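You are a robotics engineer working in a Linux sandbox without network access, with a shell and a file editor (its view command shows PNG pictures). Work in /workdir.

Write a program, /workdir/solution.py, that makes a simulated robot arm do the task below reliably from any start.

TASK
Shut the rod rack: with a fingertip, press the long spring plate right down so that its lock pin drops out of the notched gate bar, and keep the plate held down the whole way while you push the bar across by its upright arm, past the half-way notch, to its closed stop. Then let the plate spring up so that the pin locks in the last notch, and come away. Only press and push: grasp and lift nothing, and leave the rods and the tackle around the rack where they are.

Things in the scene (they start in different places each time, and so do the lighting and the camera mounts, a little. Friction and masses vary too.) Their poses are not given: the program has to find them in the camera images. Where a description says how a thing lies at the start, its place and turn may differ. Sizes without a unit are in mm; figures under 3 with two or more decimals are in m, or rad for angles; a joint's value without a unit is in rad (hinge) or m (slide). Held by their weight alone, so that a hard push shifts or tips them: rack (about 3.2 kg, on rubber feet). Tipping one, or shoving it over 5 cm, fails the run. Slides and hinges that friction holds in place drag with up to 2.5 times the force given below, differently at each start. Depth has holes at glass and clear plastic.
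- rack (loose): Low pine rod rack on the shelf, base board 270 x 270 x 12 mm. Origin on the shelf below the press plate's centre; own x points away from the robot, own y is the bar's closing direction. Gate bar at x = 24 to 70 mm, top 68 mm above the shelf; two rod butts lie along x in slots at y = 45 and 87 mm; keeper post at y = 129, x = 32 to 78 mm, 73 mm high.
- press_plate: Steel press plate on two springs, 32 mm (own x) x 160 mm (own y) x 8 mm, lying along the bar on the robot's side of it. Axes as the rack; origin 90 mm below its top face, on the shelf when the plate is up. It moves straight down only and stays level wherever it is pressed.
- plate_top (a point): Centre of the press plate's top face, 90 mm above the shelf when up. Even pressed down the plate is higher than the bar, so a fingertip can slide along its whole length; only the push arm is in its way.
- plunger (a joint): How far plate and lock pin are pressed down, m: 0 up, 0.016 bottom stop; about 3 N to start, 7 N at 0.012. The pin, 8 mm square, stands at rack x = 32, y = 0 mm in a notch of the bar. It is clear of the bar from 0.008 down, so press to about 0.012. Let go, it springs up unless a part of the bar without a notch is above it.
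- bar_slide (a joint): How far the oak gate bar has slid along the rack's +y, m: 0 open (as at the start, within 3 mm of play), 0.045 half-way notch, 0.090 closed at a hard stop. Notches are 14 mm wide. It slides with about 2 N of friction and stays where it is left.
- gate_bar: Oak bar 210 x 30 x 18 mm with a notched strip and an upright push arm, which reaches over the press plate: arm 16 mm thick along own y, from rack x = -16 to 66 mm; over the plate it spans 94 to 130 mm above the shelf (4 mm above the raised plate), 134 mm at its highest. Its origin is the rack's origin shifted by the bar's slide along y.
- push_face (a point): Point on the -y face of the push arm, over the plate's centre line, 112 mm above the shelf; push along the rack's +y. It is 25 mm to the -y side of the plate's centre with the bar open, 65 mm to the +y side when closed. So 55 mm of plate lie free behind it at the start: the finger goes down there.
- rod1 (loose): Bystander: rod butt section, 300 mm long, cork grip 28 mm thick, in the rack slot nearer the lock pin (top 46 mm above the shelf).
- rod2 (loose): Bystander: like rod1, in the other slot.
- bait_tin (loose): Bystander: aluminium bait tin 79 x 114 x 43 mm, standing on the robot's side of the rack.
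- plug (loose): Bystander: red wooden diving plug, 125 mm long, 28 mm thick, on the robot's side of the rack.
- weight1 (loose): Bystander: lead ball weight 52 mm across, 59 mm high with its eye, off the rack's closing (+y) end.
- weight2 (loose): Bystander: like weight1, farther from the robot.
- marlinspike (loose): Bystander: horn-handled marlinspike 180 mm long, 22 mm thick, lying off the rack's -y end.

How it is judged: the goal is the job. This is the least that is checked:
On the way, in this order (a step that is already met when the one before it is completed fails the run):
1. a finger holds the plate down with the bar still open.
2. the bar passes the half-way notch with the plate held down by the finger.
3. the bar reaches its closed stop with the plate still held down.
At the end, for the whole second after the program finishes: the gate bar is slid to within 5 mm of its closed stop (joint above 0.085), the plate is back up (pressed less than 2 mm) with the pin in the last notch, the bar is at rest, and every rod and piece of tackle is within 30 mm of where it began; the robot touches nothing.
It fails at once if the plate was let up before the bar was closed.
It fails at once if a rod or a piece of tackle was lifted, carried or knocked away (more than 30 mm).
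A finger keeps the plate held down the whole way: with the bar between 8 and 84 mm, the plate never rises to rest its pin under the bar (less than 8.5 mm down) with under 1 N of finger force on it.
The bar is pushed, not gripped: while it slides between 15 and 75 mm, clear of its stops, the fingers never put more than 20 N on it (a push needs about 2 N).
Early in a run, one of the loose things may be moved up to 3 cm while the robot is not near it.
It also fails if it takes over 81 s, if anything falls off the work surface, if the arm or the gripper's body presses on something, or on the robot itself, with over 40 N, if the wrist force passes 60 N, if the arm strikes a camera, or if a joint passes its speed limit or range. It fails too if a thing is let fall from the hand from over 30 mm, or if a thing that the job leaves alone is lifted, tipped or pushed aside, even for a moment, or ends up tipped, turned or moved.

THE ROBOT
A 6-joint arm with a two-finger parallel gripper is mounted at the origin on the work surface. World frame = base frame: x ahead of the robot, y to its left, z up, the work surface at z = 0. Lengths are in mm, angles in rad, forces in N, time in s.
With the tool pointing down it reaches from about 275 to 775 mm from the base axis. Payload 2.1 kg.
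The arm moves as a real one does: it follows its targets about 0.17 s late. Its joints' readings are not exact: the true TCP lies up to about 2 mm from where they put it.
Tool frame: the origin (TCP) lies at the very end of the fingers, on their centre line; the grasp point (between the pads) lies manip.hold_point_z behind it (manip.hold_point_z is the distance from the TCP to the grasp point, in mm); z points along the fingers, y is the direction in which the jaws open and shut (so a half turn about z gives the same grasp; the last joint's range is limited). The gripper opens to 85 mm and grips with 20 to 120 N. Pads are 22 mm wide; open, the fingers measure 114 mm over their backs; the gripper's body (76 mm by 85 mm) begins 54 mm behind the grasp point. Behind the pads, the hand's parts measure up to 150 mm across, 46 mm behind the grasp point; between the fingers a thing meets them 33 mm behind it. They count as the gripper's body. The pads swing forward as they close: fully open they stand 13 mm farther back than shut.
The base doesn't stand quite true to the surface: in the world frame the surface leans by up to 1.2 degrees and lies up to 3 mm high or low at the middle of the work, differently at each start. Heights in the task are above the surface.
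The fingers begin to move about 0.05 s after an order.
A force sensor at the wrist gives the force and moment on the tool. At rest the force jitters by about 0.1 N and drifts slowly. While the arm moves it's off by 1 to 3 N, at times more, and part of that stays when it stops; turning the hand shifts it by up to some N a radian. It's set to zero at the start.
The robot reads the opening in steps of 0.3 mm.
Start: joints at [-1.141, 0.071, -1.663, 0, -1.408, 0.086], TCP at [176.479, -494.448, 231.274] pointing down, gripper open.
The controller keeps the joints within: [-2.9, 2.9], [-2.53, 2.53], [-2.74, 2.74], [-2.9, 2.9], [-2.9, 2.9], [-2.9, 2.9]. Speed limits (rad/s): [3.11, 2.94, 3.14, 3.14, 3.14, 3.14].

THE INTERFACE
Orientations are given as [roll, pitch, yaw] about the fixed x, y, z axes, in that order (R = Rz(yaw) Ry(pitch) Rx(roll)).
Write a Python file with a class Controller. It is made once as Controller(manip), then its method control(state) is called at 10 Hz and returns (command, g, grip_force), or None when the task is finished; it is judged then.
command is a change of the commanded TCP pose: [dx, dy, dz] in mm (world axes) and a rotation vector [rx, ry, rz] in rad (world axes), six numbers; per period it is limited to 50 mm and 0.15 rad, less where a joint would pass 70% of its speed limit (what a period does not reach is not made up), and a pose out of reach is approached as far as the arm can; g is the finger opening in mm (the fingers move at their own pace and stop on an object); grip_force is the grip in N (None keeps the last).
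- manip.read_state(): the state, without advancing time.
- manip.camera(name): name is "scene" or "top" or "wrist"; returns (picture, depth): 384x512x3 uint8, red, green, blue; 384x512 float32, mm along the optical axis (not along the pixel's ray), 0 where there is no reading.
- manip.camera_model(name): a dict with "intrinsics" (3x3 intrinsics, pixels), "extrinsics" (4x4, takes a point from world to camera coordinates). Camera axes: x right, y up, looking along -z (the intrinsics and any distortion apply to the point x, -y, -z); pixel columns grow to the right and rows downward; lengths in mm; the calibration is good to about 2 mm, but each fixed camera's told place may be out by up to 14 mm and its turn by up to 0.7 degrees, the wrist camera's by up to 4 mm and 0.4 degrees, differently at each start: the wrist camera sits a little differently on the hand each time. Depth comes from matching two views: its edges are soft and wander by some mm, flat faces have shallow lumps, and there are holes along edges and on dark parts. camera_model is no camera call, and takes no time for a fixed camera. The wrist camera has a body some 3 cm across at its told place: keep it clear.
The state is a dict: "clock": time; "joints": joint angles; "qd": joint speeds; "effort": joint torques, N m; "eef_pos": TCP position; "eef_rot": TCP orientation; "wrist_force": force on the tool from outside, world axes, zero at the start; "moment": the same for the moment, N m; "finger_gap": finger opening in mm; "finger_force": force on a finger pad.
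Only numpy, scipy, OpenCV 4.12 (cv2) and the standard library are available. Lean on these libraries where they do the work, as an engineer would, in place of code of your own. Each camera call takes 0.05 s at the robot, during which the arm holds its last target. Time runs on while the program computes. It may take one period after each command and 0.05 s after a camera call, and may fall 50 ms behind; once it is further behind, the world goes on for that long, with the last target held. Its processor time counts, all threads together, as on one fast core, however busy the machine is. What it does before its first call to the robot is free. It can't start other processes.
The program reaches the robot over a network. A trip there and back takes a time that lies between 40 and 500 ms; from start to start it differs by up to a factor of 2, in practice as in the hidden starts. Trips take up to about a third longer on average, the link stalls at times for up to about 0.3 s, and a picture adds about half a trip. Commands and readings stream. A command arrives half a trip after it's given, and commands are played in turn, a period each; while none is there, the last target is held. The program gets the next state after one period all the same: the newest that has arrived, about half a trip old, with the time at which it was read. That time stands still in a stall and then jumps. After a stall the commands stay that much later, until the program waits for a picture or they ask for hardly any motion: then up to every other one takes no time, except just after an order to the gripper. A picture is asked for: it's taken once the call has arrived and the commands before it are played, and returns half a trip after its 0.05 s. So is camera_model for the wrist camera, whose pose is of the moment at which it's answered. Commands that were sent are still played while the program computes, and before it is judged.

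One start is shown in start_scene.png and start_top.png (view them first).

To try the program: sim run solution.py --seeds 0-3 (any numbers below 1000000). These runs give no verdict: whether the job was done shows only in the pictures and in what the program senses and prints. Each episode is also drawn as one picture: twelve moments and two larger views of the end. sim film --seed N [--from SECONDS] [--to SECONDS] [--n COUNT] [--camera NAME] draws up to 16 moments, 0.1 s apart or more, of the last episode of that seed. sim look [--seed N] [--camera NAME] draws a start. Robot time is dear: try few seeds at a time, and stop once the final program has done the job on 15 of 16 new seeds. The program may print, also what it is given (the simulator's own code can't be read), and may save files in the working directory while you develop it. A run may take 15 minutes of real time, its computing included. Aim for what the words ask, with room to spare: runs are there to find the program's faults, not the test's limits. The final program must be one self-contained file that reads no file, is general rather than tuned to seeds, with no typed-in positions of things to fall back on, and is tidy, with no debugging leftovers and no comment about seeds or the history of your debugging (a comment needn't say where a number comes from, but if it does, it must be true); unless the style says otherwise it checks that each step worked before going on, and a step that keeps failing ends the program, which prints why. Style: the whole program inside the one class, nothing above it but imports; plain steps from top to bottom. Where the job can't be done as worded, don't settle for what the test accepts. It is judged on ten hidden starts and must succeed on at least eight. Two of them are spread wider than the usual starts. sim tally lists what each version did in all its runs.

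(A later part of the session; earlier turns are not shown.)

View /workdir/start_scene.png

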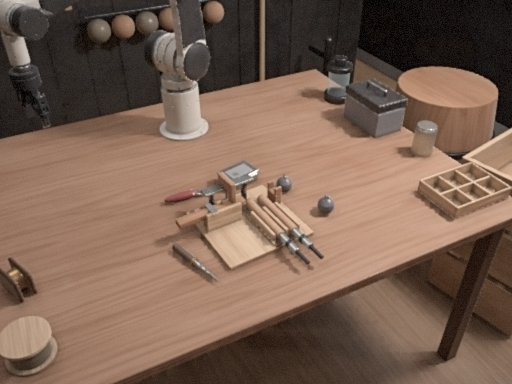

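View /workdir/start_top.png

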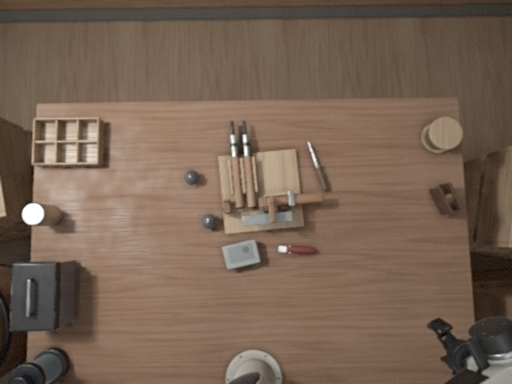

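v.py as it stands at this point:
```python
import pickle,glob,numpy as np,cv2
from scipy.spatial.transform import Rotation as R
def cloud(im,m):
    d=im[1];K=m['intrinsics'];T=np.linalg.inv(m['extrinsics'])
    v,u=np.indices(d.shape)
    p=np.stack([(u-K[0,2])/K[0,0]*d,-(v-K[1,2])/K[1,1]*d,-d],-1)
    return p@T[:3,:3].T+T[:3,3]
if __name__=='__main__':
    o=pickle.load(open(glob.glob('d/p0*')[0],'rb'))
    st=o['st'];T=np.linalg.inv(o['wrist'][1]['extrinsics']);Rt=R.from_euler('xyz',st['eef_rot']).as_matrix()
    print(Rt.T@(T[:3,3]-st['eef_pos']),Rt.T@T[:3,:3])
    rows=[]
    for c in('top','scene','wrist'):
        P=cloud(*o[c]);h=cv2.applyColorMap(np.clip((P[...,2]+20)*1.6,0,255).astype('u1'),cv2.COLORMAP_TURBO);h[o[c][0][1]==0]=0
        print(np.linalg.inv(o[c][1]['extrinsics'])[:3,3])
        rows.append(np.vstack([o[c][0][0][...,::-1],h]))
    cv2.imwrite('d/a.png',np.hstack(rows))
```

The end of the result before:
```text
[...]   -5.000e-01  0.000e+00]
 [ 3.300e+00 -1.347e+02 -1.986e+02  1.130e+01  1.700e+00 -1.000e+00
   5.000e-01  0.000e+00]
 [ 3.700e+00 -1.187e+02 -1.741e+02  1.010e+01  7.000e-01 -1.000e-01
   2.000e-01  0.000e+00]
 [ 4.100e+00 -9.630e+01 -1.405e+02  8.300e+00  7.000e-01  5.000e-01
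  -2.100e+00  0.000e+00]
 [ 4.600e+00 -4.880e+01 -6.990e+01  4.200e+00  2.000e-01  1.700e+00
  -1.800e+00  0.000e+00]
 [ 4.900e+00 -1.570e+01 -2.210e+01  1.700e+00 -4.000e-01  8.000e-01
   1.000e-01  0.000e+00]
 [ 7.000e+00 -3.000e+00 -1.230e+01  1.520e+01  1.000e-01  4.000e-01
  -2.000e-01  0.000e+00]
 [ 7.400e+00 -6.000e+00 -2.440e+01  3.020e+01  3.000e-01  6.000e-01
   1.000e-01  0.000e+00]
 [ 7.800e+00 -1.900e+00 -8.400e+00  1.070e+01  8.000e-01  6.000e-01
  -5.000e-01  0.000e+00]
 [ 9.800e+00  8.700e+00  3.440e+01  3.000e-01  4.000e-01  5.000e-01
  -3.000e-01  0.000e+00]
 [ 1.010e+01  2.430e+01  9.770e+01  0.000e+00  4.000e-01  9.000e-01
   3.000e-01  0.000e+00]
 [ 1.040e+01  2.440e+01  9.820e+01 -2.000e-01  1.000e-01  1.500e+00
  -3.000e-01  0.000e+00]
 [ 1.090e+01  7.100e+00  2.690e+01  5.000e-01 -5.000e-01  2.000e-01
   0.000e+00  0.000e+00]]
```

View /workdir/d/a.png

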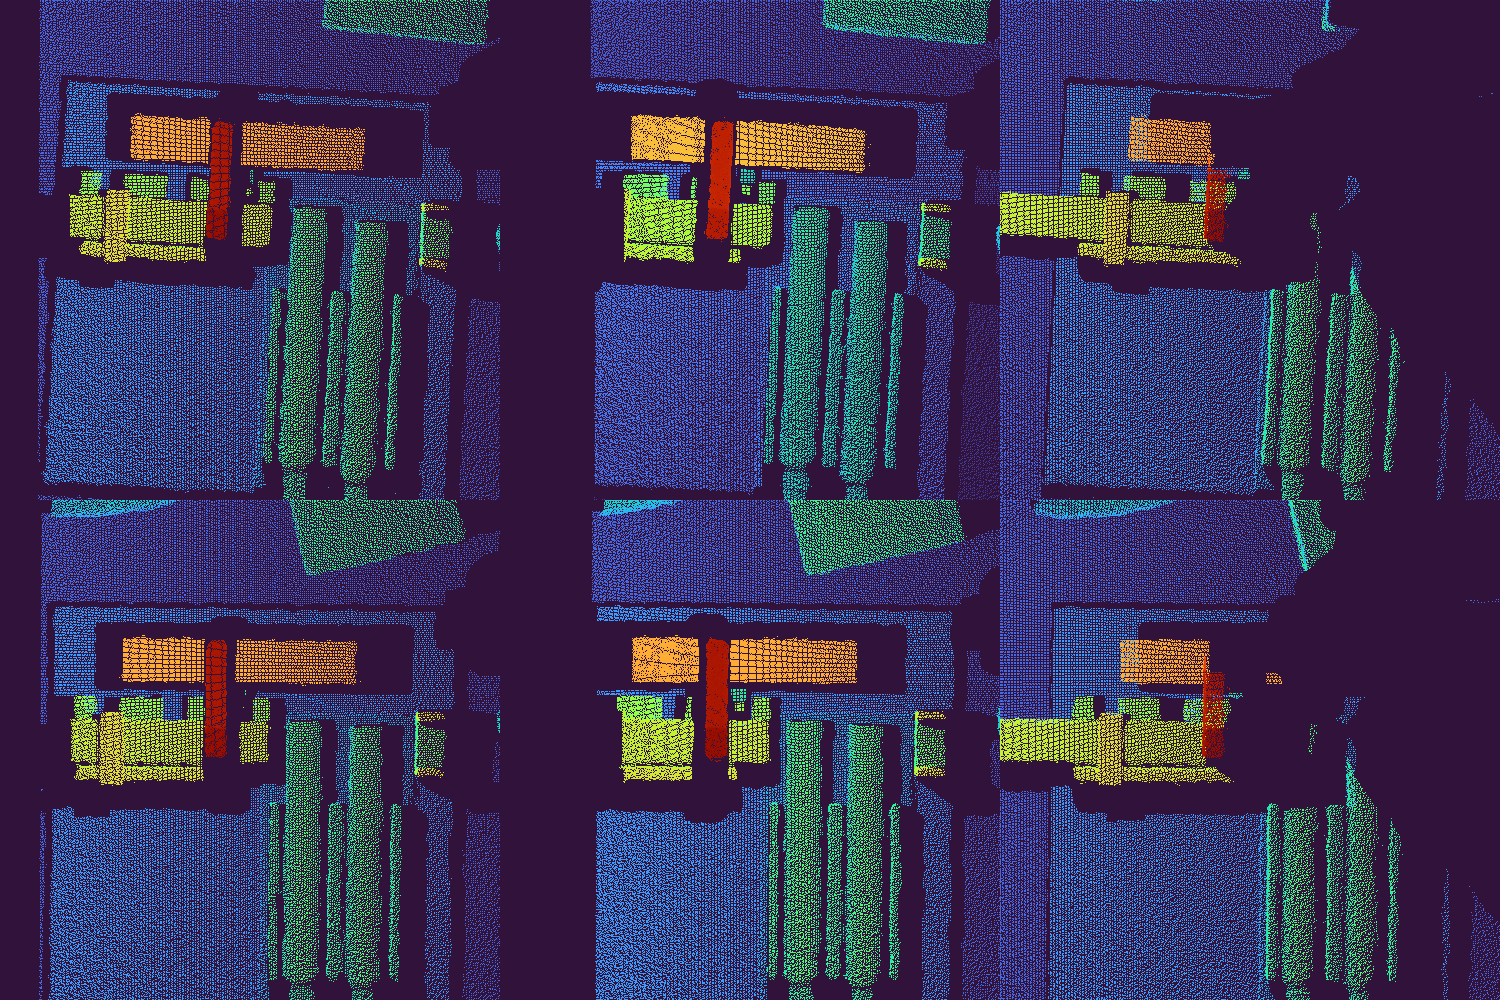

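```bash
cd /workdir; cat > v4.py <<'E'
from v import *
for f in sorted(glob.glob('d/p1*')):
    o=pickle.load(open(f,'rb'));st=o['log'][-1][0];c=[c for c in o if c[:5]=='wrist'][-1]
    d=o[c][0][1];P=cloud(*o[c])[(d>0)&(cv2.erode(d,np.ones((3,3)))>d-5)];Q=R.from_euler('xyz',st['eef_rot']).inv().apply(P-st['eef_pos'])
    for z in range(0,-85,-5):
        k=(Q[:,2]<z)&(Q[:,2]>z-5)
        if k.sum()>5:print(z,k.sum(),np.percentile(Q[k,0],[50,97]).round(1),np.percentile(Q[k,1],[1,99]).round(1))
E
python3 v4.py
```

```text
0 41 [12.7 13.2] [-6.  11.8]
-5 143 [12.5 13.2] [-10.9  12.6]
-10 198 [12.3 13.3] [-11.1  13.1]
-15 214 [12.4 13.1] [-11.2  13.7]
-20 205 [12.4 13.3] [-11.8  11.5]
-25 188 [12.4 13.2] [-11.5  13.6]
-30 171 [12.6 13.4] [-6.6  9.5]
-35 247 [11.8 14.5] [-14.3  21.5]
-40 577 [13.7 15.5] [-19.6  25.1]
-45 1074 [13.6 15.4] [-31.   33.6]
-50 2161 [ 8.7 14.6] [-33.8  36.6]
-55 1360 [12.5 14.4] [-38.   41.3]
-60 1402 [13.3 18.6] [-42.2  45.3]
-65 2364 [13.4 19.2] [-46.1  48.6]
-70 3019 [12.2 19.1] [-50.2  51.2]
-75 2784 [13.7 19.3] [-54.8  53.2]
-80 4339 [13.4 19.3] [-57.9  56.9]
0 62 [10.8 11.5] [-9.9 10.6]
-5 168 [10.5 11.4] [-12.7  12.4]
-10 205 [10.2 11.4] [-13.2  12.2]
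-15 204 [10.5 11.5] [-12.8  12.7]
-20 253 [10.4 11.4] [-12.8  12.8]
-25 217 [10.6 11.5] [-12.9  12. ]
-30 351 [10.  11.3] [-9.   7.8]
-35 241 [11.3 13. ] [-16.8  18.2]
-40 720 [11.6 13.4] [-29.7  26. ]
-45 1309 [11.7 13.5] [-32.1  33.5]
-50 2465 [ 7.3 12.4] [-35.7  36.9]
-55 1372 [11.2 13.4] [-40.3  40.8]
-60 1629 [11.8 17.2] [-44.4  43.8]
-65 2805 [11.4 17.3] [-48.   47.7]
-70 3292 [11.1 17.3] [-52.1  51.5]
-75 2986 [11.8 17.4] [-56.5  56. ]
-80 5006 [11.1 17.3] [-58.5  56.4]
```

```bash
cd /workdir; cat > solution.py <<'E'
import cv2
import numpy as np
from scipy.optimize import least_squares
from scipy.spatial.transform import Rotation


class Controller:
    """Shuts the rod rack with the tips of the shut fingers.

    The job is written top to bottom in `steps`, a generator that yields one
    pose change per control period. Lengths are in mm, forces in N. "Rack
    coordinates" have their origin on the shelf below the plate's centre, with
    y the closing direction and z the shelf's normal.
    """

    class Failure(Exception):
        """A step kept failing; the message says why."""

    PERIOD = 0.1
    TRIES = 3

    # The rack's shape.
    PLATE_TOP, PLATE_LENGTH, PLATE_WIDTH = 90.0, 160.0, 32.0
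    ARM_BOTTOM, ARM_TOP, ARM_THICKNESS = 94.0, 130.0, 16.0
    FACE_OPEN, FACE_CLOSED = -25.0, 65.0
    # The open rack from above, lowest part first: x from, x to, y from, y to, height.
    OUTLINE = ((-35, 235, -135, 135, 12),   # base board
               (20, 230, 31, 59, 44),       # rod
               (20, 230, 73, 101, 44),      # rod
               (24, 70, -180, 30, 68),      # gate bar
               (-16, 16, -80, 80, 90),      # press plate
               (-16, 66, -25, -9, 132))     # push arm

    # How the hand works it.
    VIEW_POINT = (0.0, 40.0, 210.0)   # the wrist camera sees the whole plate from here
    CLEAR_HEIGHT = 165.0
    PRESS_Y = -50.0
    PRESS_DEPTH = 12.5
    LEAN = np.radians(12)             # back from the push, so only the pads meet the arm
    PAD_HALF_WIDTH = 11.0
    TOUCH_FORCE = 2.0
    STOP_FORCE = 5.0                  # above the sliding drag
    FORCE_LIMIT = 22.0

    def __init__(self, manip):
        self.manip = manip
        self.program = self.steps()
        self.state = None
        self.target = None            # commanded TCP position
        self.attitude = None          # commanded TCP orientation
        self.origin = None            # the rack's pose in the world
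        self.axes = None
        self.force_zero = np.zeros(3)

    def control(self, state):
        self.state = state
        command = next(self.program, None)
        return None if command is None else (command, 0.0, 40.0)

    # ------------------------------------------------------------------ the job

    def steps(self):
        self.target = np.array(self.state["eef_pos"], float)
        self.attitude = Rotation.from_euler("xyz", self.state["eef_rot"])
        try:
            yield from self.locate_rack()
            yield from self.lower_to_plate()
            try:
                yield from self.press_plate()
                yield from self.push_bar()
            except self.Failure:
                yield from self.come_away()
                raise
            yield from self.come_away()
            yield from self.check_shut()
        except self.Failure as failure:
            print("Giving up:", failure)

    def locate_rack(self):
        """Find the rack from above, then refine with the wrist camera until two looks agree."""
        for _ in range(self.TRIES):
            if not self.find_rack_from_top():
                continue
            for _ in range(self.TRIES + 1):
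                yield from self.move(self.VIEW_POINT, 250, self.hand_attitude(0.0))
                before = self.origin
                seen = self.measure_rack()
                if seen is None:
                    break
                self.origin, self.axes, face, _ = seen
                if np.linalg.norm(self.origin - before) < 2.5:
                    if abs(face - self.FACE_OPEN) > 8:
                        raise self.Failure(f"the bar is not open: its push face is at y = {face:.0f} mm")
                    return
            yield from self.stand_aside()
        raise self.Failure("the cameras did not find the rack's press plate")

    def lower_to_plate(self):
        """Bring the leaning fingertips to just above the plate, behind the push arm."""
        if self.state["finger_gap"] > 3:
            raise self.Failure("the fingers did not shut")
        yield from self.move((0, self.PRESS_Y, self.CLEAR_HEIGHT), 150, self.hand_attitude(self.LEAN))
        yield from self.move((0, self.PRESS_Y, self.tip_height(-11)), 60)
        self.force_zero = np.zeros(3)
        self.force_zero = yield from self.mean_force()

    def press_plate(self):
        """Feel for the plate, press it, and trim the depth that the wrist camera then sees."""
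        touched = yield from self.creep((0, 0, -1), 21, 5.0, lambda force: force[2] > self.TOUCH_FORCE)
        if touched is None:
            raise self.Failure("the fingertips did not feel the plate")
        height = touched[2] - self.PRESS_DEPTH + 2
        for _ in range(self.TRIES + 1):
            yield from self.move((0, self.PRESS_Y, height), 12)
            force = yield from self.mean_force()
            depth = self.measure_plate_depth()
            print("press", touched, height, depth, force)
            if depth is None:
                continue
            if abs(depth - self.PRESS_DEPTH) < 0.8 and force[2] > 3:
                return
            if force[2] > self.FORCE_LIMIT:
                break
            height -= np.clip(self.PRESS_DEPTH - depth, -4, 6)
        raise self.Failure("the plate was not seen and felt to go down")

    def push_bar(self):
        """Slide along the held plate, driving the bar, and feel for its closed stop."""
        above_tip = self.ARM_BOTTOM - self.tip_height(self.PRESS_DEPTH)
        pad_lead = self.PAD_HALF_WIDTH / np.cos(self.LEAN) - above_tip * np.tan(self.LEAN)
        stop_y = self.FACE_CLOSED - pad_lead

        run_up = stop_y - 12 - self.in_rack(self.target)[1]
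        upset = yield from self.creep((0, 1, 0), run_up, 14.0,
                                      lambda force: force[1] < -self.FORCE_LIMIT or force[2] < 1.5)
        if upset is not None:
            raise self.Failure(f"the bar jammed or the plate was lost at y = {upset[1]:.0f} mm")
        yield from self.settle()

        drags = []
        yield from self.creep((0, 1, 0), 4, 2.5, lambda force: drags.append(-force[1]))
        drag = np.median(drags[len(drags) // 2:])
        stopped = yield from self.creep((0, 1, 0), 16, 2.0, lambda force: -force[1] > drag + self.STOP_FORCE)
        print("stop", stopped, stop_y, drag)
        if stopped is None:
            raise self.Failure("the bar's closed stop was not felt")

    def come_away(self):
        """Back off the push arm with the plate still down, then let the plate rise and leave."""
        x, y, z = self.in_rack(self.target)
        y = max(y - 12, self.PRESS_Y)
        yield from self.move((x, y, z), 20)
        yield from self.move((x, y, self.tip_height(-5)), 20)
        yield from self.move((x, y, self.CLEAR_HEIGHT), 80)

    def check_shut(self):
        """See that the bar is closed and the plate is up, which puts the pin in the last notch."""
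        yield from self.move(self.VIEW_POINT, 120, self.hand_attitude(0.0))
        for _ in range(self.TRIES):
            seen = self.measure_rack()
            print("end", seen)
            if seen is not None:
                return
            yield from self.settle()
        raise self.Failure("the rack was not seen shut")

    # ------------------------------------------------------------------ motion

    def in_rack(self, world_points):
        return (world_points - self.origin) @ self.axes

    def hand_attitude(self, lean):
        """Pointing down, jaws across the plate, camera trailing, and leaning back by `lean`."""
        down = Rotation.from_euler("xyz", [np.pi, 0, -np.pi / 2])
        return Rotation.from_matrix(self.axes) * Rotation.from_euler("x", lean) * down

    def tip_height(self, depth):
        """Rack z of the TCP when the leaning pads' low edge is `depth` below the raised plate's top."""
        return self.PLATE_TOP - depth + self.PAD_HALF_WIDTH * np.sin(self.LEAN)

    def force(self):
        return np.asarray(self.state["wrist_force"]) @ self.axes - self.force_zero

    def mean_force(self):
        samples = []
        for _ in range(4):
            yield np.zeros(6)
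            samples.append(self.force())
        return np.mean(samples, axis=0)

    def move(self, point, speed, attitude=None):
        """Go smoothly in a straight line to a point in rack coordinates and come to rest."""
        attitude = self.attitude if attitude is None else attitude
        shift = self.origin + self.axes @ point - self.target
        turn = (attitude * self.attitude.inv()).as_rotvec()
        seconds = max(np.linalg.norm(shift) / speed, np.linalg.norm(turn) / 0.5)
        phase = np.linspace(0, np.pi, int(seconds / self.PERIOD) + 4)
        for share in np.diff(-np.cos(phase) / 2):
            self.target = self.target + share * shift
            yield share * np.r_[shift, turn]
        self.attitude = attitude
        yield from self.settle()

    def settle(self):
        """Wait until the readings show the arm at rest at its target."""
        for _ in range(40):
            yield np.zeros(6)
            error = np.linalg.norm(self.state["eef_pos"] - self.target)
            if error < 1.5 and np.abs(self.state["qd"]).max() < 0.01:
                return
        if error > 5:
            raise self.Failure(f"the arm stays {error:.0f} mm short of its target")

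    def creep(self, direction, distance, speed, triggered):
        """Advance along a rack direction until `triggered(force)` holds for two new readings.

        Returns the rack position of the first of them, or None if the distance runs out.
        The target waits for the arm whenever it is a second's travel ahead of the readings.
        """
        heading = self.axes @ direction
        end = self.target + distance * heading
        clock, hits, waited = None, [], 0
        while waited < 25:
            position = np.asarray(self.state["eef_pos"])
            if self.state["clock"] != clock:
                clock = self.state["clock"]
                hits = hits + [self.in_rack(position)] if triggered(self.force()) else []
                if len(hits) == 2:
                    return hits[0]
            if (end - position) @ heading < 1.5 and (end - self.target) @ heading < 1e-6:
                return None
            step = min(speed * self.PERIOD, (end - self.target) @ heading)
            if (self.target - position) @ heading > speed + 0.5:
                step = 0.0
            waited = 0 if step > 1e-6 else waited + 1
            self.target = self.target + step * heading
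            yield np.r_[step * heading, 0, 0, 0]
        raise self.Failure("the arm does not follow its target")

    def stand_aside(self):
        yield from self.move((0, -300, 230), 250)

    # ------------------------------------------------------------------ vision

    def cloud(self, camera, max_step):
        """World points of a depth picture, without those on depth edges steeper than `max_step`."""
        _, depth = self.manip.camera(camera)
        model = self.manip.camera_model(camera)
        filled = np.where(depth > 0, depth, cv2.medianBlur(depth, 3))
        step = cv2.morphologyEx(filled, cv2.MORPH_GRADIENT, np.ones((3, 3), np.uint8))
        rows, columns = np.nonzero((depth > 0) & (step < max_step))
        rays = np.c_[columns, rows, np.ones(len(rows))] @ np.linalg.inv(model["intrinsics"]).T
        to_world = np.linalg.inv(model["extrinsics"])
        return (rays * depth[rows, columns, None] * [1, -1, -1]) @ to_world[:3, :3].T + to_world[:3, 3]

    @staticmethod
    def fit_shelf(points):
        """Coefficients (a, b, c) of the plane z = a x + b y + c that most of the low points lie on."""
        low = points[np.abs(points[:, 2]) < 40]
        if len(low) < 500:
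            return None
        low = low[::len(low) // 3000 + 1]
        design = np.c_[low[:, :2], np.ones(len(low))]
        return least_squares(lambda plane: design @ plane - low[:, 2], [0, 0, np.median(low[:, 2])],
                             jac=lambda plane: design, loss="cauchy", f_scale=1.5, x_scale="jac").x

    @staticmethod
    def frame_on(plane, x, y, yaw):
        """Origin and axes of a frame that stands on the plane at (x, y), turned by `yaw`."""
        lean, _ = Rotation.align_vectors([[-plane[0], -plane[1], 1]], [[0, 0, 1]])
        return np.array([x, y, plane @ (x, y, 1)]), (lean * Rotation.from_euler("z", yaw)).as_matrix()

    def find_rack_from_top(self):
        """Set a rough rack pose by matching its outline to the top camera's height map."""
        cell, half = 4.0, 32
        corner, size = np.array([130.0, -560.0]), (210, 280)
        points = self.cloud("top", np.inf)
        index = np.floor((points[:, :2] - corner) / cell).astype(int)
        keep = ((index >= 0) & (index < size)).all(axis=1) & (np.abs(points[:, 2]) < 180)
        points, index = points[keep], index[keep]
        plane = self.fit_shelf(points)
        if plane is None:
            return False
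        heights = np.zeros(size, np.float32)
        np.maximum.at(heights, tuple(index.T), points[:, 2] - points[:, :2] @ plane[:2] - plane[2])

        u, v = np.mgrid[-half:half + 1, -half:half + 1] * cell
        matches = []
        for yaw in np.radians(np.arange(-90, 91, 4)):
            x, y = u * np.cos(yaw) + v * np.sin(yaw), v * np.cos(yaw) - u * np.sin(yaw)
            template = np.zeros(u.shape, np.float32)
            for x0, x1, y0, y1, top in self.OUTLINE:
                template[(x > x0) & (x < x1) & (y > y0) & (y < y1)] = top
            _, score, _, (column, row) = cv2.minMaxLoc(cv2.matchTemplate(heights, template, cv2.TM_CCOEFF_NORMED))
            matches.append((score, *(corner + (np.array([row, column]) + half + 0.5) * cell), yaw))
        score, x, y, yaw = max(matches)
        print("top", score, x, y, yaw)
        if score < 0.55:
            return False
        self.origin, self.axes = self.frame_on(plane, x, y, yaw)
        return True

    def wrist_view(self):
        """Wrist camera points and the shelf's plane under them, fitted clear of the base board."""
        points = self.cloud("wrist", 8)
        x, y, _ = self.in_rack(points).T
        off_board = (x < -55) | (np.abs(y) > 155)
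        return points, self.fit_shelf(points[off_board & (np.hypot(x, y) < 400)])

    def measure_rack(self):
        """From the view point: the rack's origin and axes, the push face's y and the plate's depth."""
        points, plane = self.wrist_view()
        if plane is None:
            return None
        heights = points[:, 2] - points[:, :2] @ plane[:2] - plane[2]
        x, y, _ = self.in_rack(points).T
        near = (np.abs(x) < 70) & (np.abs(y) < 135)
        on_plate = near & (np.abs(heights - self.PLATE_TOP) < 4)
        if on_plate.sum() < 1000:
            return None

        # Stray points at the plate's height are dropped by an opening of its picture from above.
        cells = (np.c_[x, y][on_plate] / 2 + 70).astype(int)
        mask = np.zeros((140, 140), np.uint8)
        mask[tuple(cells.T)] = 1
        mask = cv2.morphologyEx(mask, cv2.MORPH_CLOSE, np.ones((2, 2), np.uint8))
        mask = cv2.morphologyEx(mask, cv2.MORPH_OPEN, np.ones((5, 5), np.uint8))
        on_plate[on_plate] = cv2.dilate(mask, np.ones((3, 3), np.uint8))[tuple(cells.T)] > 0
        if on_plate.sum() < 1000:
            return None
        centre, (width, length), angle = cv2.minAreaRect(np.c_[x, y][on_plate].astype(np.float32))
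        if width > length:
            width, length, angle = length, width, angle - 90
        print("plate", centre, width, length, angle)
        if abs(width - self.PLATE_WIDTH) > 7 or abs(length - self.PLATE_LENGTH) > 10:
            return None

        top = self.origin + self.axes @ (*centre, self.PLATE_TOP)
        foot = top[:2] + self.PLATE_TOP * plane[:2]
        yaw = np.arctan2(self.axes[1, 0], self.axes[0, 0]) + np.radians((angle + 90) % 180 - 90)
        origin, axes = self.frame_on(plane, *foot, yaw)

        x, y, z = ((points - origin) @ axes).T
        on_arm = (x > -12) & (x < 40) & (np.abs(y) < 100) & (np.abs(z - self.ARM_TOP) < 3)
        if on_arm.sum() < 100:
            return None
        face = np.mean(np.percentile(y[on_arm], [5, 95])) - self.ARM_THICKNESS / 2
        print("face", face, origin, plane)
        return origin, axes, face, self.PLATE_TOP - np.median(z[on_plate])

    def measure_plate_depth(self):
        """How far the plate is down, from the piece of it that shows behind the pressing fingers."""
        points, plane = self.wrist_view()
        if plane is None:
            return None
        heights = points[:, 2] - points[:, :2] @ plane[:2] - plane[2]
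        x, y, _ = self.in_rack(points).T
        patch = ((np.abs(x) < 10) & (y > 4 - self.PLATE_LENGTH / 2) & (y < self.PRESS_Y - 16)
                 & (np.abs(heights - self.PLATE_TOP + 8) < 13))
        return self.PLATE_TOP - np.median(heights[patch]) if patch.sum() > 50 else None
E
cat > wrap.txt <<'E'


import pickle, time
_C = Controller
class _M:
    def __init__(s, m, o): s.m=m; s.o=o
    def camera(s, n):
        r=s.m.camera(n); s.o.append([n,r]); return r
    def camera_model(s, n):
        r=s.m.camera_model(n); s.o[-1].append(r); return r
class Controller(_C):
    def __init__(s, m):
        s.pics=[]; s.log=[]; _C.__init__(s,_M(m,s.pics))
    def control(s, st):
        r=_C.control(s,st)
        g=s.program; names=[]
        while g is not None: names.append(g.gi_code.co_name); g=g.gi_yieldfrom
        s.log.append((st,s.target,s.origin,s.axes,s.force_zero,'/'.join(names[1:])))
        if r is None: pickle.dump((s.log,s.pics),open('d/r_%d.pk'%(time.time()*10),'wb'))
        return r
E
cat > pl.py <<'E'
import pickle,glob,sys,numpy as np
L,pics=pickle.load(open(sorted(glob.glob('d/r_*'))[int(sys.argv[1])],'rb'))
for st,t,o,A,z,n in L:
    if n.split('/')[0] in sys.argv[2:]:
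        print('%5.1f %-22s'%(st['clock'],n),*['%6.1f'%v for v in np.r_[(t-o)@A,(st['eef_pos']-o)@A,st['wrist_force']@A-z]])
E
cat solution.py wrap.txt > dev.py; sim run dev.py --seeds 0-0; python3 pl.py -1 press_plate push_bar come_away
```

```text
seed 0: ran (43.58 s, 0.42 s of it while the program computed)
  peaks (forces smoothed over 0.04 s; joint_speed as a share of its limit): {'wrist_N': 14.82, 'joint_speed': 0.28}
  printed:
    top 0.806991457939148 548.0 6.0 0.17453292519943295
    plate (-9.692325592041016, 4.052864074707031) 30.24831771850586 157.40365600585938 -1.7268447875976562
    face -23.425376857135753 [538.50892776   8.56434235   3.08881721] [0.00300856 0.01418486 1.34719757]
    plate (-0.09198379516601562, 0.27667236328125) 30.99733543395996 156.50845336914062 -0.16135406494140625
    face -23.884254780922348 [538.38782781   8.8012468    3.13119822] [0.00311655 0.01392085 1.3307632 ]
    press [ 1.50209260e-02 -5.00698915e+01  9.13997368e+01] 80.89973676266345 10.170042731234915 [-1.53192801 -0.35827099  6.01405896]
    press [ 1.50209260e-02 -5.00698915e+01  9.13997368e+01] 78.56977949389837 12.359180716937743 [-1.88183863 -0.0310097   7.09095075]
    Giving up: the arm does not follow its target
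seed 0 drawn, picture: /workdir/pics/film_4_0.png
1 run
 13.5 press_plate/creep         0.0  -50.0  102.8   -0.0  -50.0  103.3   -0.0   -0.1    0.1
 13.6 press_plate/creep         0.0  -50.0  102.3   -0.0  -50.0  103.3   -0.1    0.1   -0.0
 13.7 press_plate/creep         0.0  -50.0  101.8   -0.0  -50.0  103.3    0.1    0.1    0.1
 13.8 press_plate/creep         0.0  -50.0  101.3   -0.0  -50.0  103.3   -0.3    0.1   -0.2
 13.9 press_plate/creep         0.0  -50.0  100.8   -0.0  -50.0  103.3   -0.0   -0.1    0.1
 14.0 press_plate/creep         0.0  -50.0  100.3   -0.0  -50.0  103.3   -0.1    0.1   -0.1
 14.1 press_plate/creep         0.0  -50.0   99.8   -0.0  -50.0  103.3    0.0    0.1   -0.2
 14.2 press_plate/creep         0.0  -50.0   99.3    0.0  -50.0  103.3   -0.2    0.0    0.0
 14.3 press_plate/creep         0.0  -50.0   98.8   -0.0  -50.1  102.9   -0.3    0.1   -0.1
 14.4 press_plate/creep         0.0  -50.0   98.3   -0.0  -50.0  102.4   -0.1    0.1   -0.4
 14.5 press_plate/creep         0.0  -50.0   97.8   -0.0  -50.0  102.0   -0.2   -0.1   -0.1
 14.6 press_plate/creep         0.0  -50.0   97.3   -0.0  -50.0  101.7   -0.2   -0.2   -0.1
 14.7 press_plate/creep         0.0  -50.0   96.8   -0.0  -50.0  101.2   -0.2   -0.2   -0.2
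 14.8 press_plate/creep         0.0  -50.0   96.3   -0.0  -50.0  100.7    0.2    0.3   -0.1
 14.9 press_plate/creep         0.0  -50.0   95.8   -0.0  -50.0  100.2   -0.4   -0.0   -0.5
 15.0 press_plate/creep         0.0  -50.0   95.3   -0.0  -50.0   99.6   -0.1   -0.1   -0.2
 15.1 press_plate/creep         0.0  -50.0   94.8   -0.0  -50.0   99.0   -0.6    0.4   -0.3
 15.2 press_plate/creep         0.0  -50.0   94.3   -0.0  -50.0   98.6    0.1    0.3   -0.2
 15.3 press_plate/creep         0.0  -50.0   93.8   -0.0  -50.0   98.3   -0.3   -0.1   -0.2
 15.4 press_plate/creep         0.0  -50.0   93.3   -0.0  -50.0   97.9   -0.7   -0.1   -0.1
 15.5 press_plate/creep         0.0  -50.0   92.8   -0.0  -50.0   97.6   -0.3   -0.0   -0.4
 15.6 press_plate/creep         0.0  -50.0   92.3   -0.0  -50.0   97.1   -0.1   -0.1   -0.3
 15.7 press_plate/creep         0.0  -50.0   91.8   -0.0  -50.0   96.3    0.4    0.2   -0.2
 15.8 press_plate/creep         0.0  -50.0   91.3   -0.0  -50.0   95.9   -0.0   -0.0   -0.3
 15.9 press_plate/creep         0.0  -50.0   90.8   -0.0  -50.0   95.4   -0.0    0.7   -0.6
 16.0 press_plate/creep         0.0  -50.0   90.3   -0.0  -50.0   94.9   -0.2    0.6   -0.0
 16.1 press_plate/creep         0.0  -50.0   89.8   -0.0  -50.0   94.3   -0.2    0.4   -0.3
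 16.2 press_plate/creep         0.0  -50.0   89.3   -0.0  -50.0   93.8   -0.0    0.5   -0.4
 16.3 press_plate/creep         0.0  -50.0   88.8   -0.0  -50.0   93.3   -0.3    0.3   -0.1
 16.4 press_plate/creep         0.0  -50.0   88.3   -0.0  -50.0   93.0   -0.8    0.2   -0.2
 16.5 press_plate/creep         0.0  -50.0   87.8   -0.0  -50.0   92.3   -0.3    0.4   -0.3
 16.6 press_plate/creep         0.0  -50.0   87.3   -0.0  -50.0   91.8   -0.1    0.7   -0.2
 16.7 press_plate/creep         0.0  -50.0   86.8    0.0  -50.1   91.4   -0.7    0.5    2.3
 16.8 press_plate/move          0.0  -50.0   86.5    0.0  -50.1   91.2   -0.8    0.5    2.6
 16.9 press_plate/move          0.0  -50.0   85.7    0.0  -50.1   90.7   -0.5    0.3    2.7
 17.0 press_plate/move          0.0  -50.0   84.5    0.0  -50.1   90.0   -0.8    0.0    2.9
 17.1 press_plate/move          0.0  -50.0   83.2    0.0  -50.0   89.4   -0.9    0.1    3.6
 17.2 press_plate/move          0.0  -50.0   82.0    0.0  -50.0   88.9   -0.9   -0.2    3.2
 17.3 press_plate/move          0.0  -50.0   81.2    0.0  -50.0   88.3   -0.9   -0.2    3.3
 17.4 press_plate/move         -0.0  -50.0   80.9    0.0  -50.0   87.9   -1.1   -0.5    3.2
 17.5 press_plate/move/settle   -0.0  -50.0   80.9    0.0  -50.1   87.3   -1.1   -0.4    2.9
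 17.6 press_plate/move/settle   -0.0  -50.0   80.9    0.0  -50.1   86.5   -1.0   -0.3    3.4
 17.7 press_plate/move/settle   -0.0  -50.0   80.9    0.0  -50.1   85.8   -1.6   -0.1    3.8
 17.8 press_plate/move/settle   -0.0  -50.0   80.9    0.0  -50.1   85.0   -1.3   -0.3    4.6
 17.9 press_plate/move/settle   -0.0  -50.0   80.9    0.0  -50.1   83.9   -1.3    0.2    4.8
 18.0 press_plate/move/settle   -0.0  -50.0   80.9   -0.0  -50.1   82.7   -1.8   -0.1    5.1
 18.1 press_plate/move/settle   -0.0  -50.0   80.9   -0.0  -50.1   81.7   -1.5   -0.2    5.9
 18.2 press_plate/mean_force   -0.0  -50.0   80.9   -0.0  -50.1   81.2   -1.6   -0.7    5.8
 18.3 press_plate/mean_force   -0.0  -50.0   80.9    0.0  -50.1   81.1   -1.3   -0.6    5.9
 18.4 press_plate/mean_force   -0.0  -50.0   80.9    0.0  -50.1   81.1   -1.6   -0.2    6.0
 18.5 press_plate/mean_force   -0.0  -50.0   80.9    0.0  -50.1   81.1   -1.6   -0.4    6.1
 18.6 press_plate/move         -0.0  -50.0   80.6    0.0  -50.1   81.1   -1.6   -0.3    6.0
 20.2 press_plate/move         -0.0  -50.0   79.7    0.0  -50.1   81.1   -1.4   -0.5    5.9
 20.3 press_plate/move         -0.0  -50.0   78.9    0.0  -50.1   81.1   -1.5   -0.3    6.0
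 20.5 press_plate/move         -0.0  -50.0   78.6    0.0  -50.1   81.1   -1.4   -0.4    6.0
 20.6 press_plate/move/settle   -0.0  -50.0   78.6    0.0  -50.1   81.1   -1.3   -0.5    5.9
 20.7 press_plate/move/settle   -0.0  -50.0   78.6    0.0  -50.1   81.1   -1.5   -0.4    5.9
 20.8 press_plate/move/settle   -0.0  -50.0   78.6    0.0  -50.1   81.1   -1.5   -0.3    6.0
 20.9 press_plate/move/settle   -0.0  -50.0   78.6    0.0  -50.1   80.9   -1.7   -0.2    5.9
 20.9 press_plate/move/settle   -0.0  -50.0   78.6    0.0  -50.1   80.8   -1.8   -0.4    5.8
 21.0 press_plate/move/settle   -0.0  -50.0   78.6    0.0  -50.1   80.2   -2.0   -0.1    6.2
 21.2 press_plate/mean_force   -0.0  -50.0   78.6    0.0  -50.1   79.3   -1.6   -0.2    6.8
 21.3 press_plate/mean_force   -0.0  -50.0   78.6    0.0  -50.1   78.9   -1.6    0.0    7.0
 21.4 press_plate/mean_force   -0.0  -50.0   78.6    0.0  -50.1   78.8   -1.9   -0.1    7.3
 21.4 press_plate/mean_force   -0.0  -50.0   78.6    0.0  -50.1   78.8   -2.0   -0.1    7.1
 21.5 push_bar/creep           -0.0  -48.6   78.6    0.0  -50.1   78.8   -2.0    0.1    7.0
 23.3 push_bar/creep           -0.0  -47.2   78.6    0.0  -50.1   78.8   -1.9   -0.1    7.0
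 23.4 push_bar/creep           -0.0  -45.8   78.6    0.0  -50.1   78.8   -1.9    0.2    6.8
 23.4 push_bar/creep           -0.0  -44.4   78.6    0.0  -50.1   78.8   -2.1    0.1    7.0
 23.5 push_bar/creep           -0.0  -43.0   78.6    0.0  -50.1   78.8   -1.8   -0.0    7.0
 23.7 push_bar/creep           -0.0  -41.6   78.6    0.0  -50.1   78.8   -2.0   -0.2    7.1
 23.8 push_bar/creep           -0.0  -40.2   78.6    0.0  -50.1   78.8   -1.7   -0.0    6.9
 23.9 push_bar/creep           -0.0  -38.8   78.6    0.0  -50.1   78.8   -2.0   -0.7    7.0
 24.0 push_bar/creep           -0.0  -37.4   78.6    0.0  -49.7   78.4   -2.2   -6.8    6.9
 24.0 push_bar/creep           -0.0  -36.0   78.6    0.1  -49.3   78.1   -1.5   -6.5    6.6
 24.1 push_bar/creep           -0.0  -34.6   78.6    0.1  -49.1   78.1   -1.2   -6.9    6.4
 24.1 push_bar/creep           -0.0  -34.6   78.6    0.1  -49.1   78.1   -1.2   -6.9    6.4
 24.4 push_bar/creep           -0.0  -33.2   78.6    0.3  -45.2   78.2   -0.3   -7.0    7.2
 24.5 push_bar/creep           -0.0  -31.8   78.6    0.3  -43.9   78.2   -0.7   -7.4    7.0
 24.6 push_bar/creep           -0.0  -30.4   78.6    0.3  -42.4   78.2   -0.0   -6.7    7.3
 24.7 push_bar/creep           -0.0  -29.0   78.6    0.3  -41.6   78.2   -0.5   -6.8    7.2
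 24.8 push_bar/creep           -0.0  -27.6   78.6    0.3  -40.7   78.2   -0.7   -6.7    7.0
 24.9 push_bar/creep           -0.0  -26.2   78.6    0.3  -39.5   78.2   -0.3   -7.0    6.7
 24.9 push_bar/creep           -0.0  -24.8   78.6    0.3  -38.4   78.2   -0.1   -7.0    6.6
 25.0 push_bar/creep           -0.0  -23.4   78.6    0.3  -37.2   78.2    0.1   -6.9    6.4
 25.1 push_bar/creep           -0.0  -22.0   78.6    0.3  -36.2   78.2   -0.2   -6.9    6.2
 25.3 push_bar/creep           -0.0  -20.6   78.6    0.3  -33.9   78.2   -0.2   -8.1    6.6
 25.4 push_bar/creep           -0.0  -19.2   78.6    0.3  -32.8   78.2   -1.1  -11.4    6.5
 25.5 push_bar/creep           -0.0  -17.8   78.6    0.3  -31.6   78.2   -0.7  -11.2    7.0
 25.5 push_bar/creep           -0.0  -16.4   78.6    0.3  -30.9   78.2   -0.7  -11.7    6.9
 25.6 push_bar/creep           -0.0  -15.0   78.6    0.2  -29.5   78.2   -1.0  -11.3    6.8
 25.8 push_bar/creep           -0.0  -13.6   78.6    0.2  -27.6   78.2   -0.8  -11.1    7.4
 25.8 push_bar/creep           -0.0  -12.2   78.6    0.2  -27.6   78.2   -0.8  -11.1    7.4
 26.0 push_bar/creep           -0.0  -10.8   78.6    0.2  -24.9   78.2   -1.1  -11.3    7.7
 26.0 push_bar/creep           -0.0   -9.4   78.6    0.2  -24.3   78.2   -1.3  -11.5    7.5
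 26.1 push_bar/creep           -0.0   -8.0   78.6    0.2  -23.8   78.2   -1.1  -11.8    7.9
 26.2 push_bar/creep           -0.0   -6.6   78.6    0.2  -22.4   78.2   -1.1  -11.7    6.9
 26.4 push_bar/creep           -0.0   -5.2   78.6    0.1  -20.3   78.2   -1.4  -12.3    6.9
 26.4 push_bar/creep           -0.0   -3.8   78.6    0.1  -19.3   78.2   -1.4  -12.0    7.1
 26.6 push_bar/creep           -0.0   -2.4   78.6    0.1  -17.8   78.2   -1.3  -11.4    7.0
 26.7 push_bar/creep           -0.0   -1.0   78.6    0.1  -16.4   78.2   -1.6  -11.0    7.5
 26.8 push_bar/creep           -0.0    0.4   78.6    0.1  -14.8   78.2   -1.9  -11.8    6.8
 26.9 push_bar/creep           -0.0    1.8   78.6    0.0  -13.3   78.2   -2.1  -11.6    7.2
 26.9 push_bar/creep           -0.0    1.8   78.6    0.0  -12.8   78.2   -1.7  -11.5    7.0
 26.9 push_bar/creep           -0.0    1.8   78.6    0.0  -12.8   78.2   -1.7  -11.5    7.0
 27.2 push_bar/creep           -0.0    3.2   78.6   -0.0   -9.4   78.2   -1.9  -11.9    7.2
 27.2 push_bar/creep           -0.0    4.6   78.6   -0.0   -8.6   78.2   -1.9  -11.5    7.2
 27.3 push_bar/creep           -0.0    6.0   78.6   -0.0   -7.2   78.1   -1.5  -11.2    6.9
 27.4 push_bar/creep           -0.0    7.4   78.6   -0.0   -6.4   78.1   -1.8  -11.5    7.0
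 27.5 push_bar/creep           -0.0    8.8   78.6   -0.1   -5.2   78.2   -2.2  -11.0    7.5
 27.7 push_bar/creep           -0.0   10.2   78.6   -0.1   -2.8   78.1   -2.5  -11.6    6.9
 27.8 push_bar/creep           -0.0   11.6   78.6   -0.1   -1.9   78.1   -2.5  -11.6    7.8
 27.9 push_bar/creep           -0.0   13.0   78.6   -0.1   -1.0   78.1   -3.0  -11.2    7.4
 27.9 push_bar/creep           -0.0   14.4   78.6   -0.1   -0.5   78.1   -2.4  -11.7    7.7
 28.0 push_bar/creep           -0.0   15.8   78.6   -0.1    0.5   78.1   -2.5  -11.3    7.7
 28.2 push_bar/creep           -0.0   17.2   78.6   -0.1    2.4   78.1   -2.4  -11.4    7.5
 28.2 push_bar/creep           -0.0   18.6   78.6   -0.2    3.7   78.1   -3.0  -11.6    7.2
 28.4 push_bar/creep           -0.0   20.0   78.6   -0.2    5.6   78.1   -2.4  -11.6    7.9
 28.4 push_bar/creep           -0.0   21.4   78.6   -0.2    6.0   78.1   -3.3  -11.5    8.4
 28.4 push_bar/creep           -0.0   21.4   78.6   -0.2    6.0   78.1   -3.3  -11.5    8.4
 28.7 push_bar/creep           -0.0   22.8   78.6   -0.2    9.7   78.1   -2.6  -11.6    8.2
 28.7 push_bar/creep           -0.0   24.2   78.6   -0.2    9.9   78.1   -2.7  -11.3    7.9
 28.8 push_bar/creep           -0.0   25.6   78.6   -0.3   11.3   78.1   -3.0  -11.4    8.1
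 29.0 push_bar/creep           -0.0   27.0   78.6   -0.3   13.1   78.1   -3.0  -11.2    7.9
 29.1 push_bar/creep           -0.0   28.4   78.6   -0.3   13.7   78.1   -3.2  -11.5    8.4
 29.2 push_bar/creep           -0.0   29.8   78.6   -0.3   14.6   78.1   -3.2  -12.0    8.2
 29.2 push_bar/creep           -0.0   29.8   78.6   -0.3   15.3   78.1   -3.8  -12.4    7.9
 29.3 push_bar/creep           -0.0   31.2   78.6   -0.3   16.7   78.1   -3.1  -12.0    8.5
 29.5 push_bar/creep           -0.0   32.6   78.6   -0.3   18.7   78.1   -3.4  -11.2    8.2
 29.6 push_bar/creep           -0.0   34.0   78.6   -0.4   20.1   78.0   -3.8  -11.6    7.9
 29.7 push_bar/creep           -0.0   35.4   78.6   -0.3   21.5   78.0   -3.5  -11.4    7.2
 29.8 push_bar/creep           -0.0   36.8   78.6   -0.4   23.1   78.0   -3.7  -10.7    8.1
 29.8 push_bar/creep           -0.0   38.2   78.6   -0.4   23.9   78.0   -3.6  -11.4    7.9
 29.9 push_bar/creep           -0.0   39.6   78.6   -0.4   25.2   78.0   -3.4  -11.1    7.8
 30.1 push_bar/creep           -0.0   41.0   78.6   -0.4   27.3   78.0   -3.4  -11.7    7.9
 30.1 push_bar/creep           -0.0   42.4   78.6   -0.4   28.3   78.0   -4.0  -11.6    8.4
 30.1 push_bar/creep           -0.0   43.8   78.6   -0.4   28.3   78.0   -4.0  -11.6    8.4
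 30.4 push_bar/creep           -0.0   44.8   78.6   -0.4   31.4   78.0   -3.1  -11.3    7.4
 30.5 push_bar/creep           -0.0   44.8   78.6   -0.4   32.8   78.0   -3.7  -11.6    7.7
 30.6 push_bar/creep           -0.0   44.8   78.6   -0.4   34.3   78.0   -3.3  -12.1    7.4
 30.7 push_bar/creep           -0.0   44.8   78.6   -0.4   35.3   78.0   -3.7  -11.6    7.9
 30.8 push_bar/creep           -0.0   44.8   78.6   -0.4   36.3   77.9   -4.1  -11.2    8.1
 30.8 push_bar/creep           -0.0   44.8   78.6   -0.4   37.2   77.9   -3.1  -11.3    8.1
 30.9 push_bar/creep           -0.0   44.8   78.6   -0.4   38.3   77.9   -3.7  -11.8    8.0
 31.0 push_bar/creep           -0.0   44.8   78.6   -0.4   39.7   77.9   -3.6  -11.6    7.5
 31.1 push_bar/creep           -0.0   44.8   78.6   -0.4   40.8   77.9   -3.9  -11.8    8.0
 31.3 push_bar/creep           -0.0   44.8   78.6   -0.5   42.1   77.9   -3.4  -11.3    7.1
 31.4 push_bar/creep           -0.0   44.8   78.6   -0.5   42.4   77.9   -3.5  -11.7    7.7
 31.5 push_bar/creep           -0.0   44.8   78.6   -0.5   42.4   77.9   -3.5  -11.5    7.7
 31.6 push_bar/creep           -0.0   44.8   78.6   -0.5   42.4   77.9   -3.4  -11.4    7.6
 31.7 push_bar/creep           -0.0   44.8   78.6   -0.5   42.4   77.9   -3.6  -11.6    7.5
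 31.8 push_bar/creep           -0.0   44.8   78.6   -0.5   42.4   77.9   -3.8  -11.4    7.7
 31.8 push_bar/creep           -0.0   44.8   78.6   -0.5   42.4   77.9   -3.4  -11.6    7.8
 31.8 push_bar/creep           -0.0   44.8   78.6   -0.5   42.4   77.9   -3.4  -11.6    7.8
 32.1 push_bar/creep           -0.0   44.8   78.6   -0.5   42.4   77.9   -3.5  -11.6    7.8
 32.2 push_bar/creep           -0.0   44.8   78.6   -0.5   42.4   77.9   -3.5  -11.5    7.7
 32.3 push_bar/creep           -0.0   44.8   78.6   -0.5   42.4   77.9   -3.9  -11.6    7.8
 32.4 push_bar/creep           -0.0   44.8   78.6   -0.5   42.4   77.9   -3.8  -11.5    7.7
 32.5 push_bar/creep           -0.0   44.8   78.6   -0.5   42.4   77.9   -3.6  -11.8    7.8
 32.6 push_bar/creep           -0.0   44.8   78.6   -0.5   42.4   77.9   -3.5  -11.6    7.8
 32.7 push_bar/creep           -0.0   44.8   78.6   -0.5   42.4   77.9   -3.5  -11.6    7.7
 32.8 push_bar/creep           -0.0   44.8   78.6   -0.5   42.4   77.9   -3.5  -11.6    8.0
 32.9 push_bar/creep           -0.0   44.8   78.6   -0.5   42.4   77.9   -3.5  -11.6    7.7
 33.0 come_away/move           -0.0   44.3   78.6   -0.5   42.4   77.9   -3.6  -11.5    7.8
 33.1 come_away/move           -0.0   43.0   78.6   -0.5   42.4   77.9   -3.4  -11.8    7.8
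 33.2 come_away/move           -0.0   41.1   78.6   -0.5   42.4   77.9   -3.5  -11.4    7.9
 33.3 come_away/move           -0.0   38.8   78.6   -0.5   42.4   77.9   -3.7  -11.7    7.7
 33.4 come_away/move           -0.0   36.5   78.6   -0.5   42.4   77.9   -3.5  -11.5    7.5
 33.5 come_away/move           -0.0   34.5   78.6   -0.5   42.4   77.9   -3.5  -11.4    7.7
 33.5 come_away/move           -0.0   33.2   78.6   -0.5   42.4   77.9   -3.7  -11.5    7.6
 33.6 come_away/move           -0.0   32.8   78.6   -0.5   42.4   77.9   -3.4  -11.6    7.7
 33.8 come_away/move/settle    -0.0   32.8   78.6   -0.5   42.4   77.9   -3.0  -10.6    7.2
 33.8 come_away/move/settle    -0.0   32.8   78.6   -0.5   42.4   77.9   -2.6   -9.5    7.5
 33.9 come_away/move/settle    -0.0   32.8   78.6   -0.4   42.2   78.0   -1.9   -5.2    7.0
 34.0 come_away/move/settle    -0.0   32.8   78.6   -0.4   41.8   78.1   -1.6    3.5    7.2
 34.1 come_away/move/settle    -0.0   32.8   78.6   -0.3   40.8   78.2   -1.0    7.4    7.2
 34.3 come_away/move/settle    -0.0   32.8   78.6   -0.1   37.5   78.2   -0.5    7.4    7.1
 34.4 come_away/move/settle    -0.0   32.8   78.6   -0.1   36.1   78.2   -0.2    7.0    7.0
 34.4 come_away/move/settle    -0.0   32.8   78.6   -0.1   36.1   78.2   -0.4    7.3    6.6
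 34.6 come_away/move/settle    -0.0   32.8   78.6   -0.0   35.3   78.2   -0.0    6.9    7.0
 34.6 come_away/move/settle    -0.0   32.8   78.6   -0.1   35.2   78.2    0.0    7.5    7.2
 34.7 come_away/move/settle    -0.0   32.8   78.6   -0.1   35.3   78.2    0.1    7.7    6.9
 34.9 come_away/move/settle    -0.0   32.8   78.6   -0.0   35.2   78.2    0.0    7.9    7.4
 35.0 come_away/move/settle    -0.0   32.8   78.6   -0.0   35.2   78.2    0.1    7.5    7.0
 35.1 come_away/move/settle    -0.0   32.8   78.6   -0.1   35.2   78.2   -0.1    7.6    7.2
 35.2 come_away/move/settle    -0.0   32.8   78.6   -0.1   35.2   78.2    0.1    7.4    7.1
 35.3 come_away/move/settle    -0.0   32.8   78.6   -0.0   35.3   78.2   -0.0    7.5    7.1
 35.4 come_away/move/settle    -0.0   32.8   78.6   -0.1   35.2   78.2    0.1    7.8    7.2
 35.5 come_away/move/settle    -0.0   32.8   78.6   -0.1   35.2   78.2   -0.3    7.4    7.1
 35.6 come_away/move/settle    -0.0   32.8   78.6   -0.0   35.3   78.2    0.0    7.6    7.2
 35.7 come_away/move/settle    -0.0   32.8   78.6   -0.1   35.2   78.2   -0.1    7.5    7.3
 35.8 come_away/move/settle    -0.0   32.8   78.6   -0.1   35.3   78.2   -0.1    7.5    7.2
 35.8 come_away/move/settle    -0.0   32.8   78.6   -0.0   35.3   78.2   -0.1    7.8    6.8
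 35.9 come_away/move/settle    -0.0   32.8   78.6   -0.1   35.2   78.2   -0.1    7.6    6.9
 36.0 come_away/move/settle    -0.0   32.8   78.6   -0.0   35.2   78.2   -0.2    7.4    7.3
 36.1 come_away/move/settle    -0.0   32.8   78.6   -0.1   35.2   78.2    0.1    7.4    7.0
 36.2 come_away/move/settle    -0.0   32.8   78.6   -0.0   35.2   78.2    0.1    7.5    7.2
 36.4 come_away/move/settle    -0.0   32.8   78.6   -0.0   35.3   78.2    0.1    7.6    7.1
 36.5 come_away/move/settle    -0.0   32.8   78.6   -0.0   35.2   78.2    0.1    7.6    7.1
 36.5 come_away/move/settle    -0.0   32.8   78.6   -0.0   35.3   78.2    0.0    7.7    7.1
 36.7 come_away/move/settle    -0.0   32.8   78.6   -0.0   35.2   78.2   -0.1    7.5    7.0
 36.8 come_away/move/settle    -0.0   32.8   78.6   -0.1   35.3   78.2   -0.1    7.5    7.1
 36.9 come_away/move/settle    -0.0   32.8   78.6   -0.1   35.3   78.2   -0.3    7.5    7.0
 37.0 come_away/move/settle    -0.0   32.8   78.6   -0.0   35.3   78.2   -0.1    7.6    7.0
 37.1 come_away/move/settle    -0.0   32.8   78.6   -0.0   35.3   78.2    0.2    7.8    7.0
 37.2 come_away/move/settle    -0.0   32.8   78.6   -0.1   35.3   78.2   -0.1    7.6    7.1
 37.3 come_away/move/settle    -0.0   32.8   78.6   -0.0   35.2   78.2    0.0    7.6    7.1
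 37.4 come_away/move/settle    -0.0   32.8   78.6   -0.1   35.2   78.2    0.0    7.5    7.1
 37.5 come_away/move/settle    -0.0   32.8   78.6   -0.1   35.2   78.2    0.1    7.9    7.1
 37.5 come_away/move/settle    -0.0   32.8   78.6   -0.0   35.2   78.2    0.2    7.5    7.0
 37.6 come_away/move/settle    -0.0   32.8   78.6   -0.1   35.3   78.2    0.2    7.4    7.2
 37.7 come_away/move           -0.0   32.8   78.9   -0.1   35.2   78.2    0.0    7.6    7.0
 37.8 come_away/move           -0.0   32.8   79.8   -0.0   35.3   78.2   -0.0    7.5    7.1
 37.9 come_away/move           -0.0   32.8   81.3   -0.1   35.2   78.2   -0.2    7.7    7.1
 38.0 come_away/move           -0.0   32.8   83.2   -0.1   35.2   78.2    0.1    7.5    7.2
 38.1 come_away/move           -0.0   32.8   85.5   -0.1   35.2   78.2    0.0    7.5    7.5
 38.3 come_away/move           -0.0   32.8   87.9   -0.0   35.2   78.2   -0.1    7.5    6.9
 38.4 come_away/move           -0.0   32.8   90.4   -0.0   35.2   78.2    0.3    7.3    7.2
 38.5 come_away/move           -0.0   32.8   92.6   -0.0   35.2   78.2    0.2    7.6    7.2
 38.5 come_away/move           -0.0   32.8   94.5   -0.1   35.3   78.3    0.3    7.5    7.3
 38.7 come_away/move           -0.0   32.8   96.0   -0.1   35.3   78.7    1.2    7.3    6.4
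 38.8 come_away/move           -0.0   32.8   97.0   -0.1   35.3   79.8    1.7    6.4    6.3
 38.8 come_away/move           -0.0   32.8   97.3   -0.1   35.3   80.9    1.1    6.2    5.9
 38.9 come_away/move/settle    -0.0   32.8   97.3   -0.1   35.2   82.9    2.1    6.1    4.5
 39.1 come_away/move/settle    -0.0   32.8   97.3   -0.9   33.8   85.6   -0.3    1.0   -0.5
 39.2 come_away/move/settle    -0.0   32.8   97.3   -0.6   33.3   88.1   -0.7    1.3   -0.7
 39.3 come_away/move/settle    -0.0   32.8   97.3   -0.3   33.0   91.1   -0.4    0.5   -1.1
 39.4 come_away/move/settle    -0.0   32.8   97.3   -0.1   32.9   93.3   -0.3    0.9   -0.3
 39.5 come_away/move/settle    -0.0   32.8   97.3   -0.0   32.8   95.2   -0.6    0.6   -0.3
 39.6 come_away/move/settle    -0.0   32.8   97.3   -0.0   32.8   96.4   -0.2    0.7   -0.7
 39.7 come_away/move           -0.0   32.8   98.7   -0.0   32.8   97.0    0.1    0.7    0.1
 39.8 come_away/move           -0.0   32.8  102.7   -0.1   32.8   97.2   -0.2    0.4   -0.3
 39.9 come_away/move           -0.0   32.8  109.0   -0.1   32.8   97.2   -0.0    0.7   -0.3
 40.0 come_away/move           -0.0   32.8  117.1   -0.1   32.8   97.2   -0.1    0.6   -0.3
 40.1 come_away/move           -0.0   32.8  126.3   -0.0   32.8   97.3   -0.5    0.7   -0.1
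 40.1 come_away/move           -0.0   32.8  136.0   -0.0   32.8   97.3   -0.3    0.7   -0.3
 40.2 come_away/move           -0.0   32.8  145.2   -0.0   32.8   97.3   -0.2    0.7   -0.4
 40.4 come_away/move           -0.0   32.8  153.3   -0.1   32.8   97.5   -0.1    0.7   -0.3
 40.5 come_away/move           -0.0   32.8  159.6   -0.1   32.8   98.5    0.2    0.2   -0.1
 40.6 come_away/move           -0.0   32.8  163.6   -0.2   32.8  101.3    0.3    0.5   -1.0
 40.7 come_away/move           -0.0   32.8  165.0   -0.1   32.8  107.2    0.2   -0.8   -0.1
 40.8 come_away/move/settle    -0.0   32.8  165.0   -0.0   32.8  114.0   -0.3   -0.4   -1.0
 40.8 come_away/move/settle    -0.0   32.8  165.0   -0.0   32.8  114.0   -0.3   -0.4   -1.0
 40.9 come_away/move/settle    -0.0   32.8  165.0    0.1   32.7  122.7   -0.7    0.3   -0.2
 41.1 come_away/move/settle    -0.0   32.8  165.0    0.2   32.7  141.2   -0.3    0.1    0.4
 41.1 come_away/move/settle    -0.0   32.8  165.0    0.2   32.7  144.8   -0.9    1.1   -0.0
 41.2 come_away/move/settle    -0.0   32.8  165.0    0.2   32.7  152.6   -0.1    0.3    0.0
 41.4 come_away/move/settle    -0.0   32.8  165.0    0.2   32.7  160.6   -0.0    0.4   -0.9
 41.5 come_away/move/settle    -0.0   32.8  165.0    0.1   32.7  163.2    0.5   -0.2   -0.7
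 41.5 come_away/move/settle    -0.0   32.8  165.0    0.0   32.8  164.4   -0.3    0.7   -0.4
```

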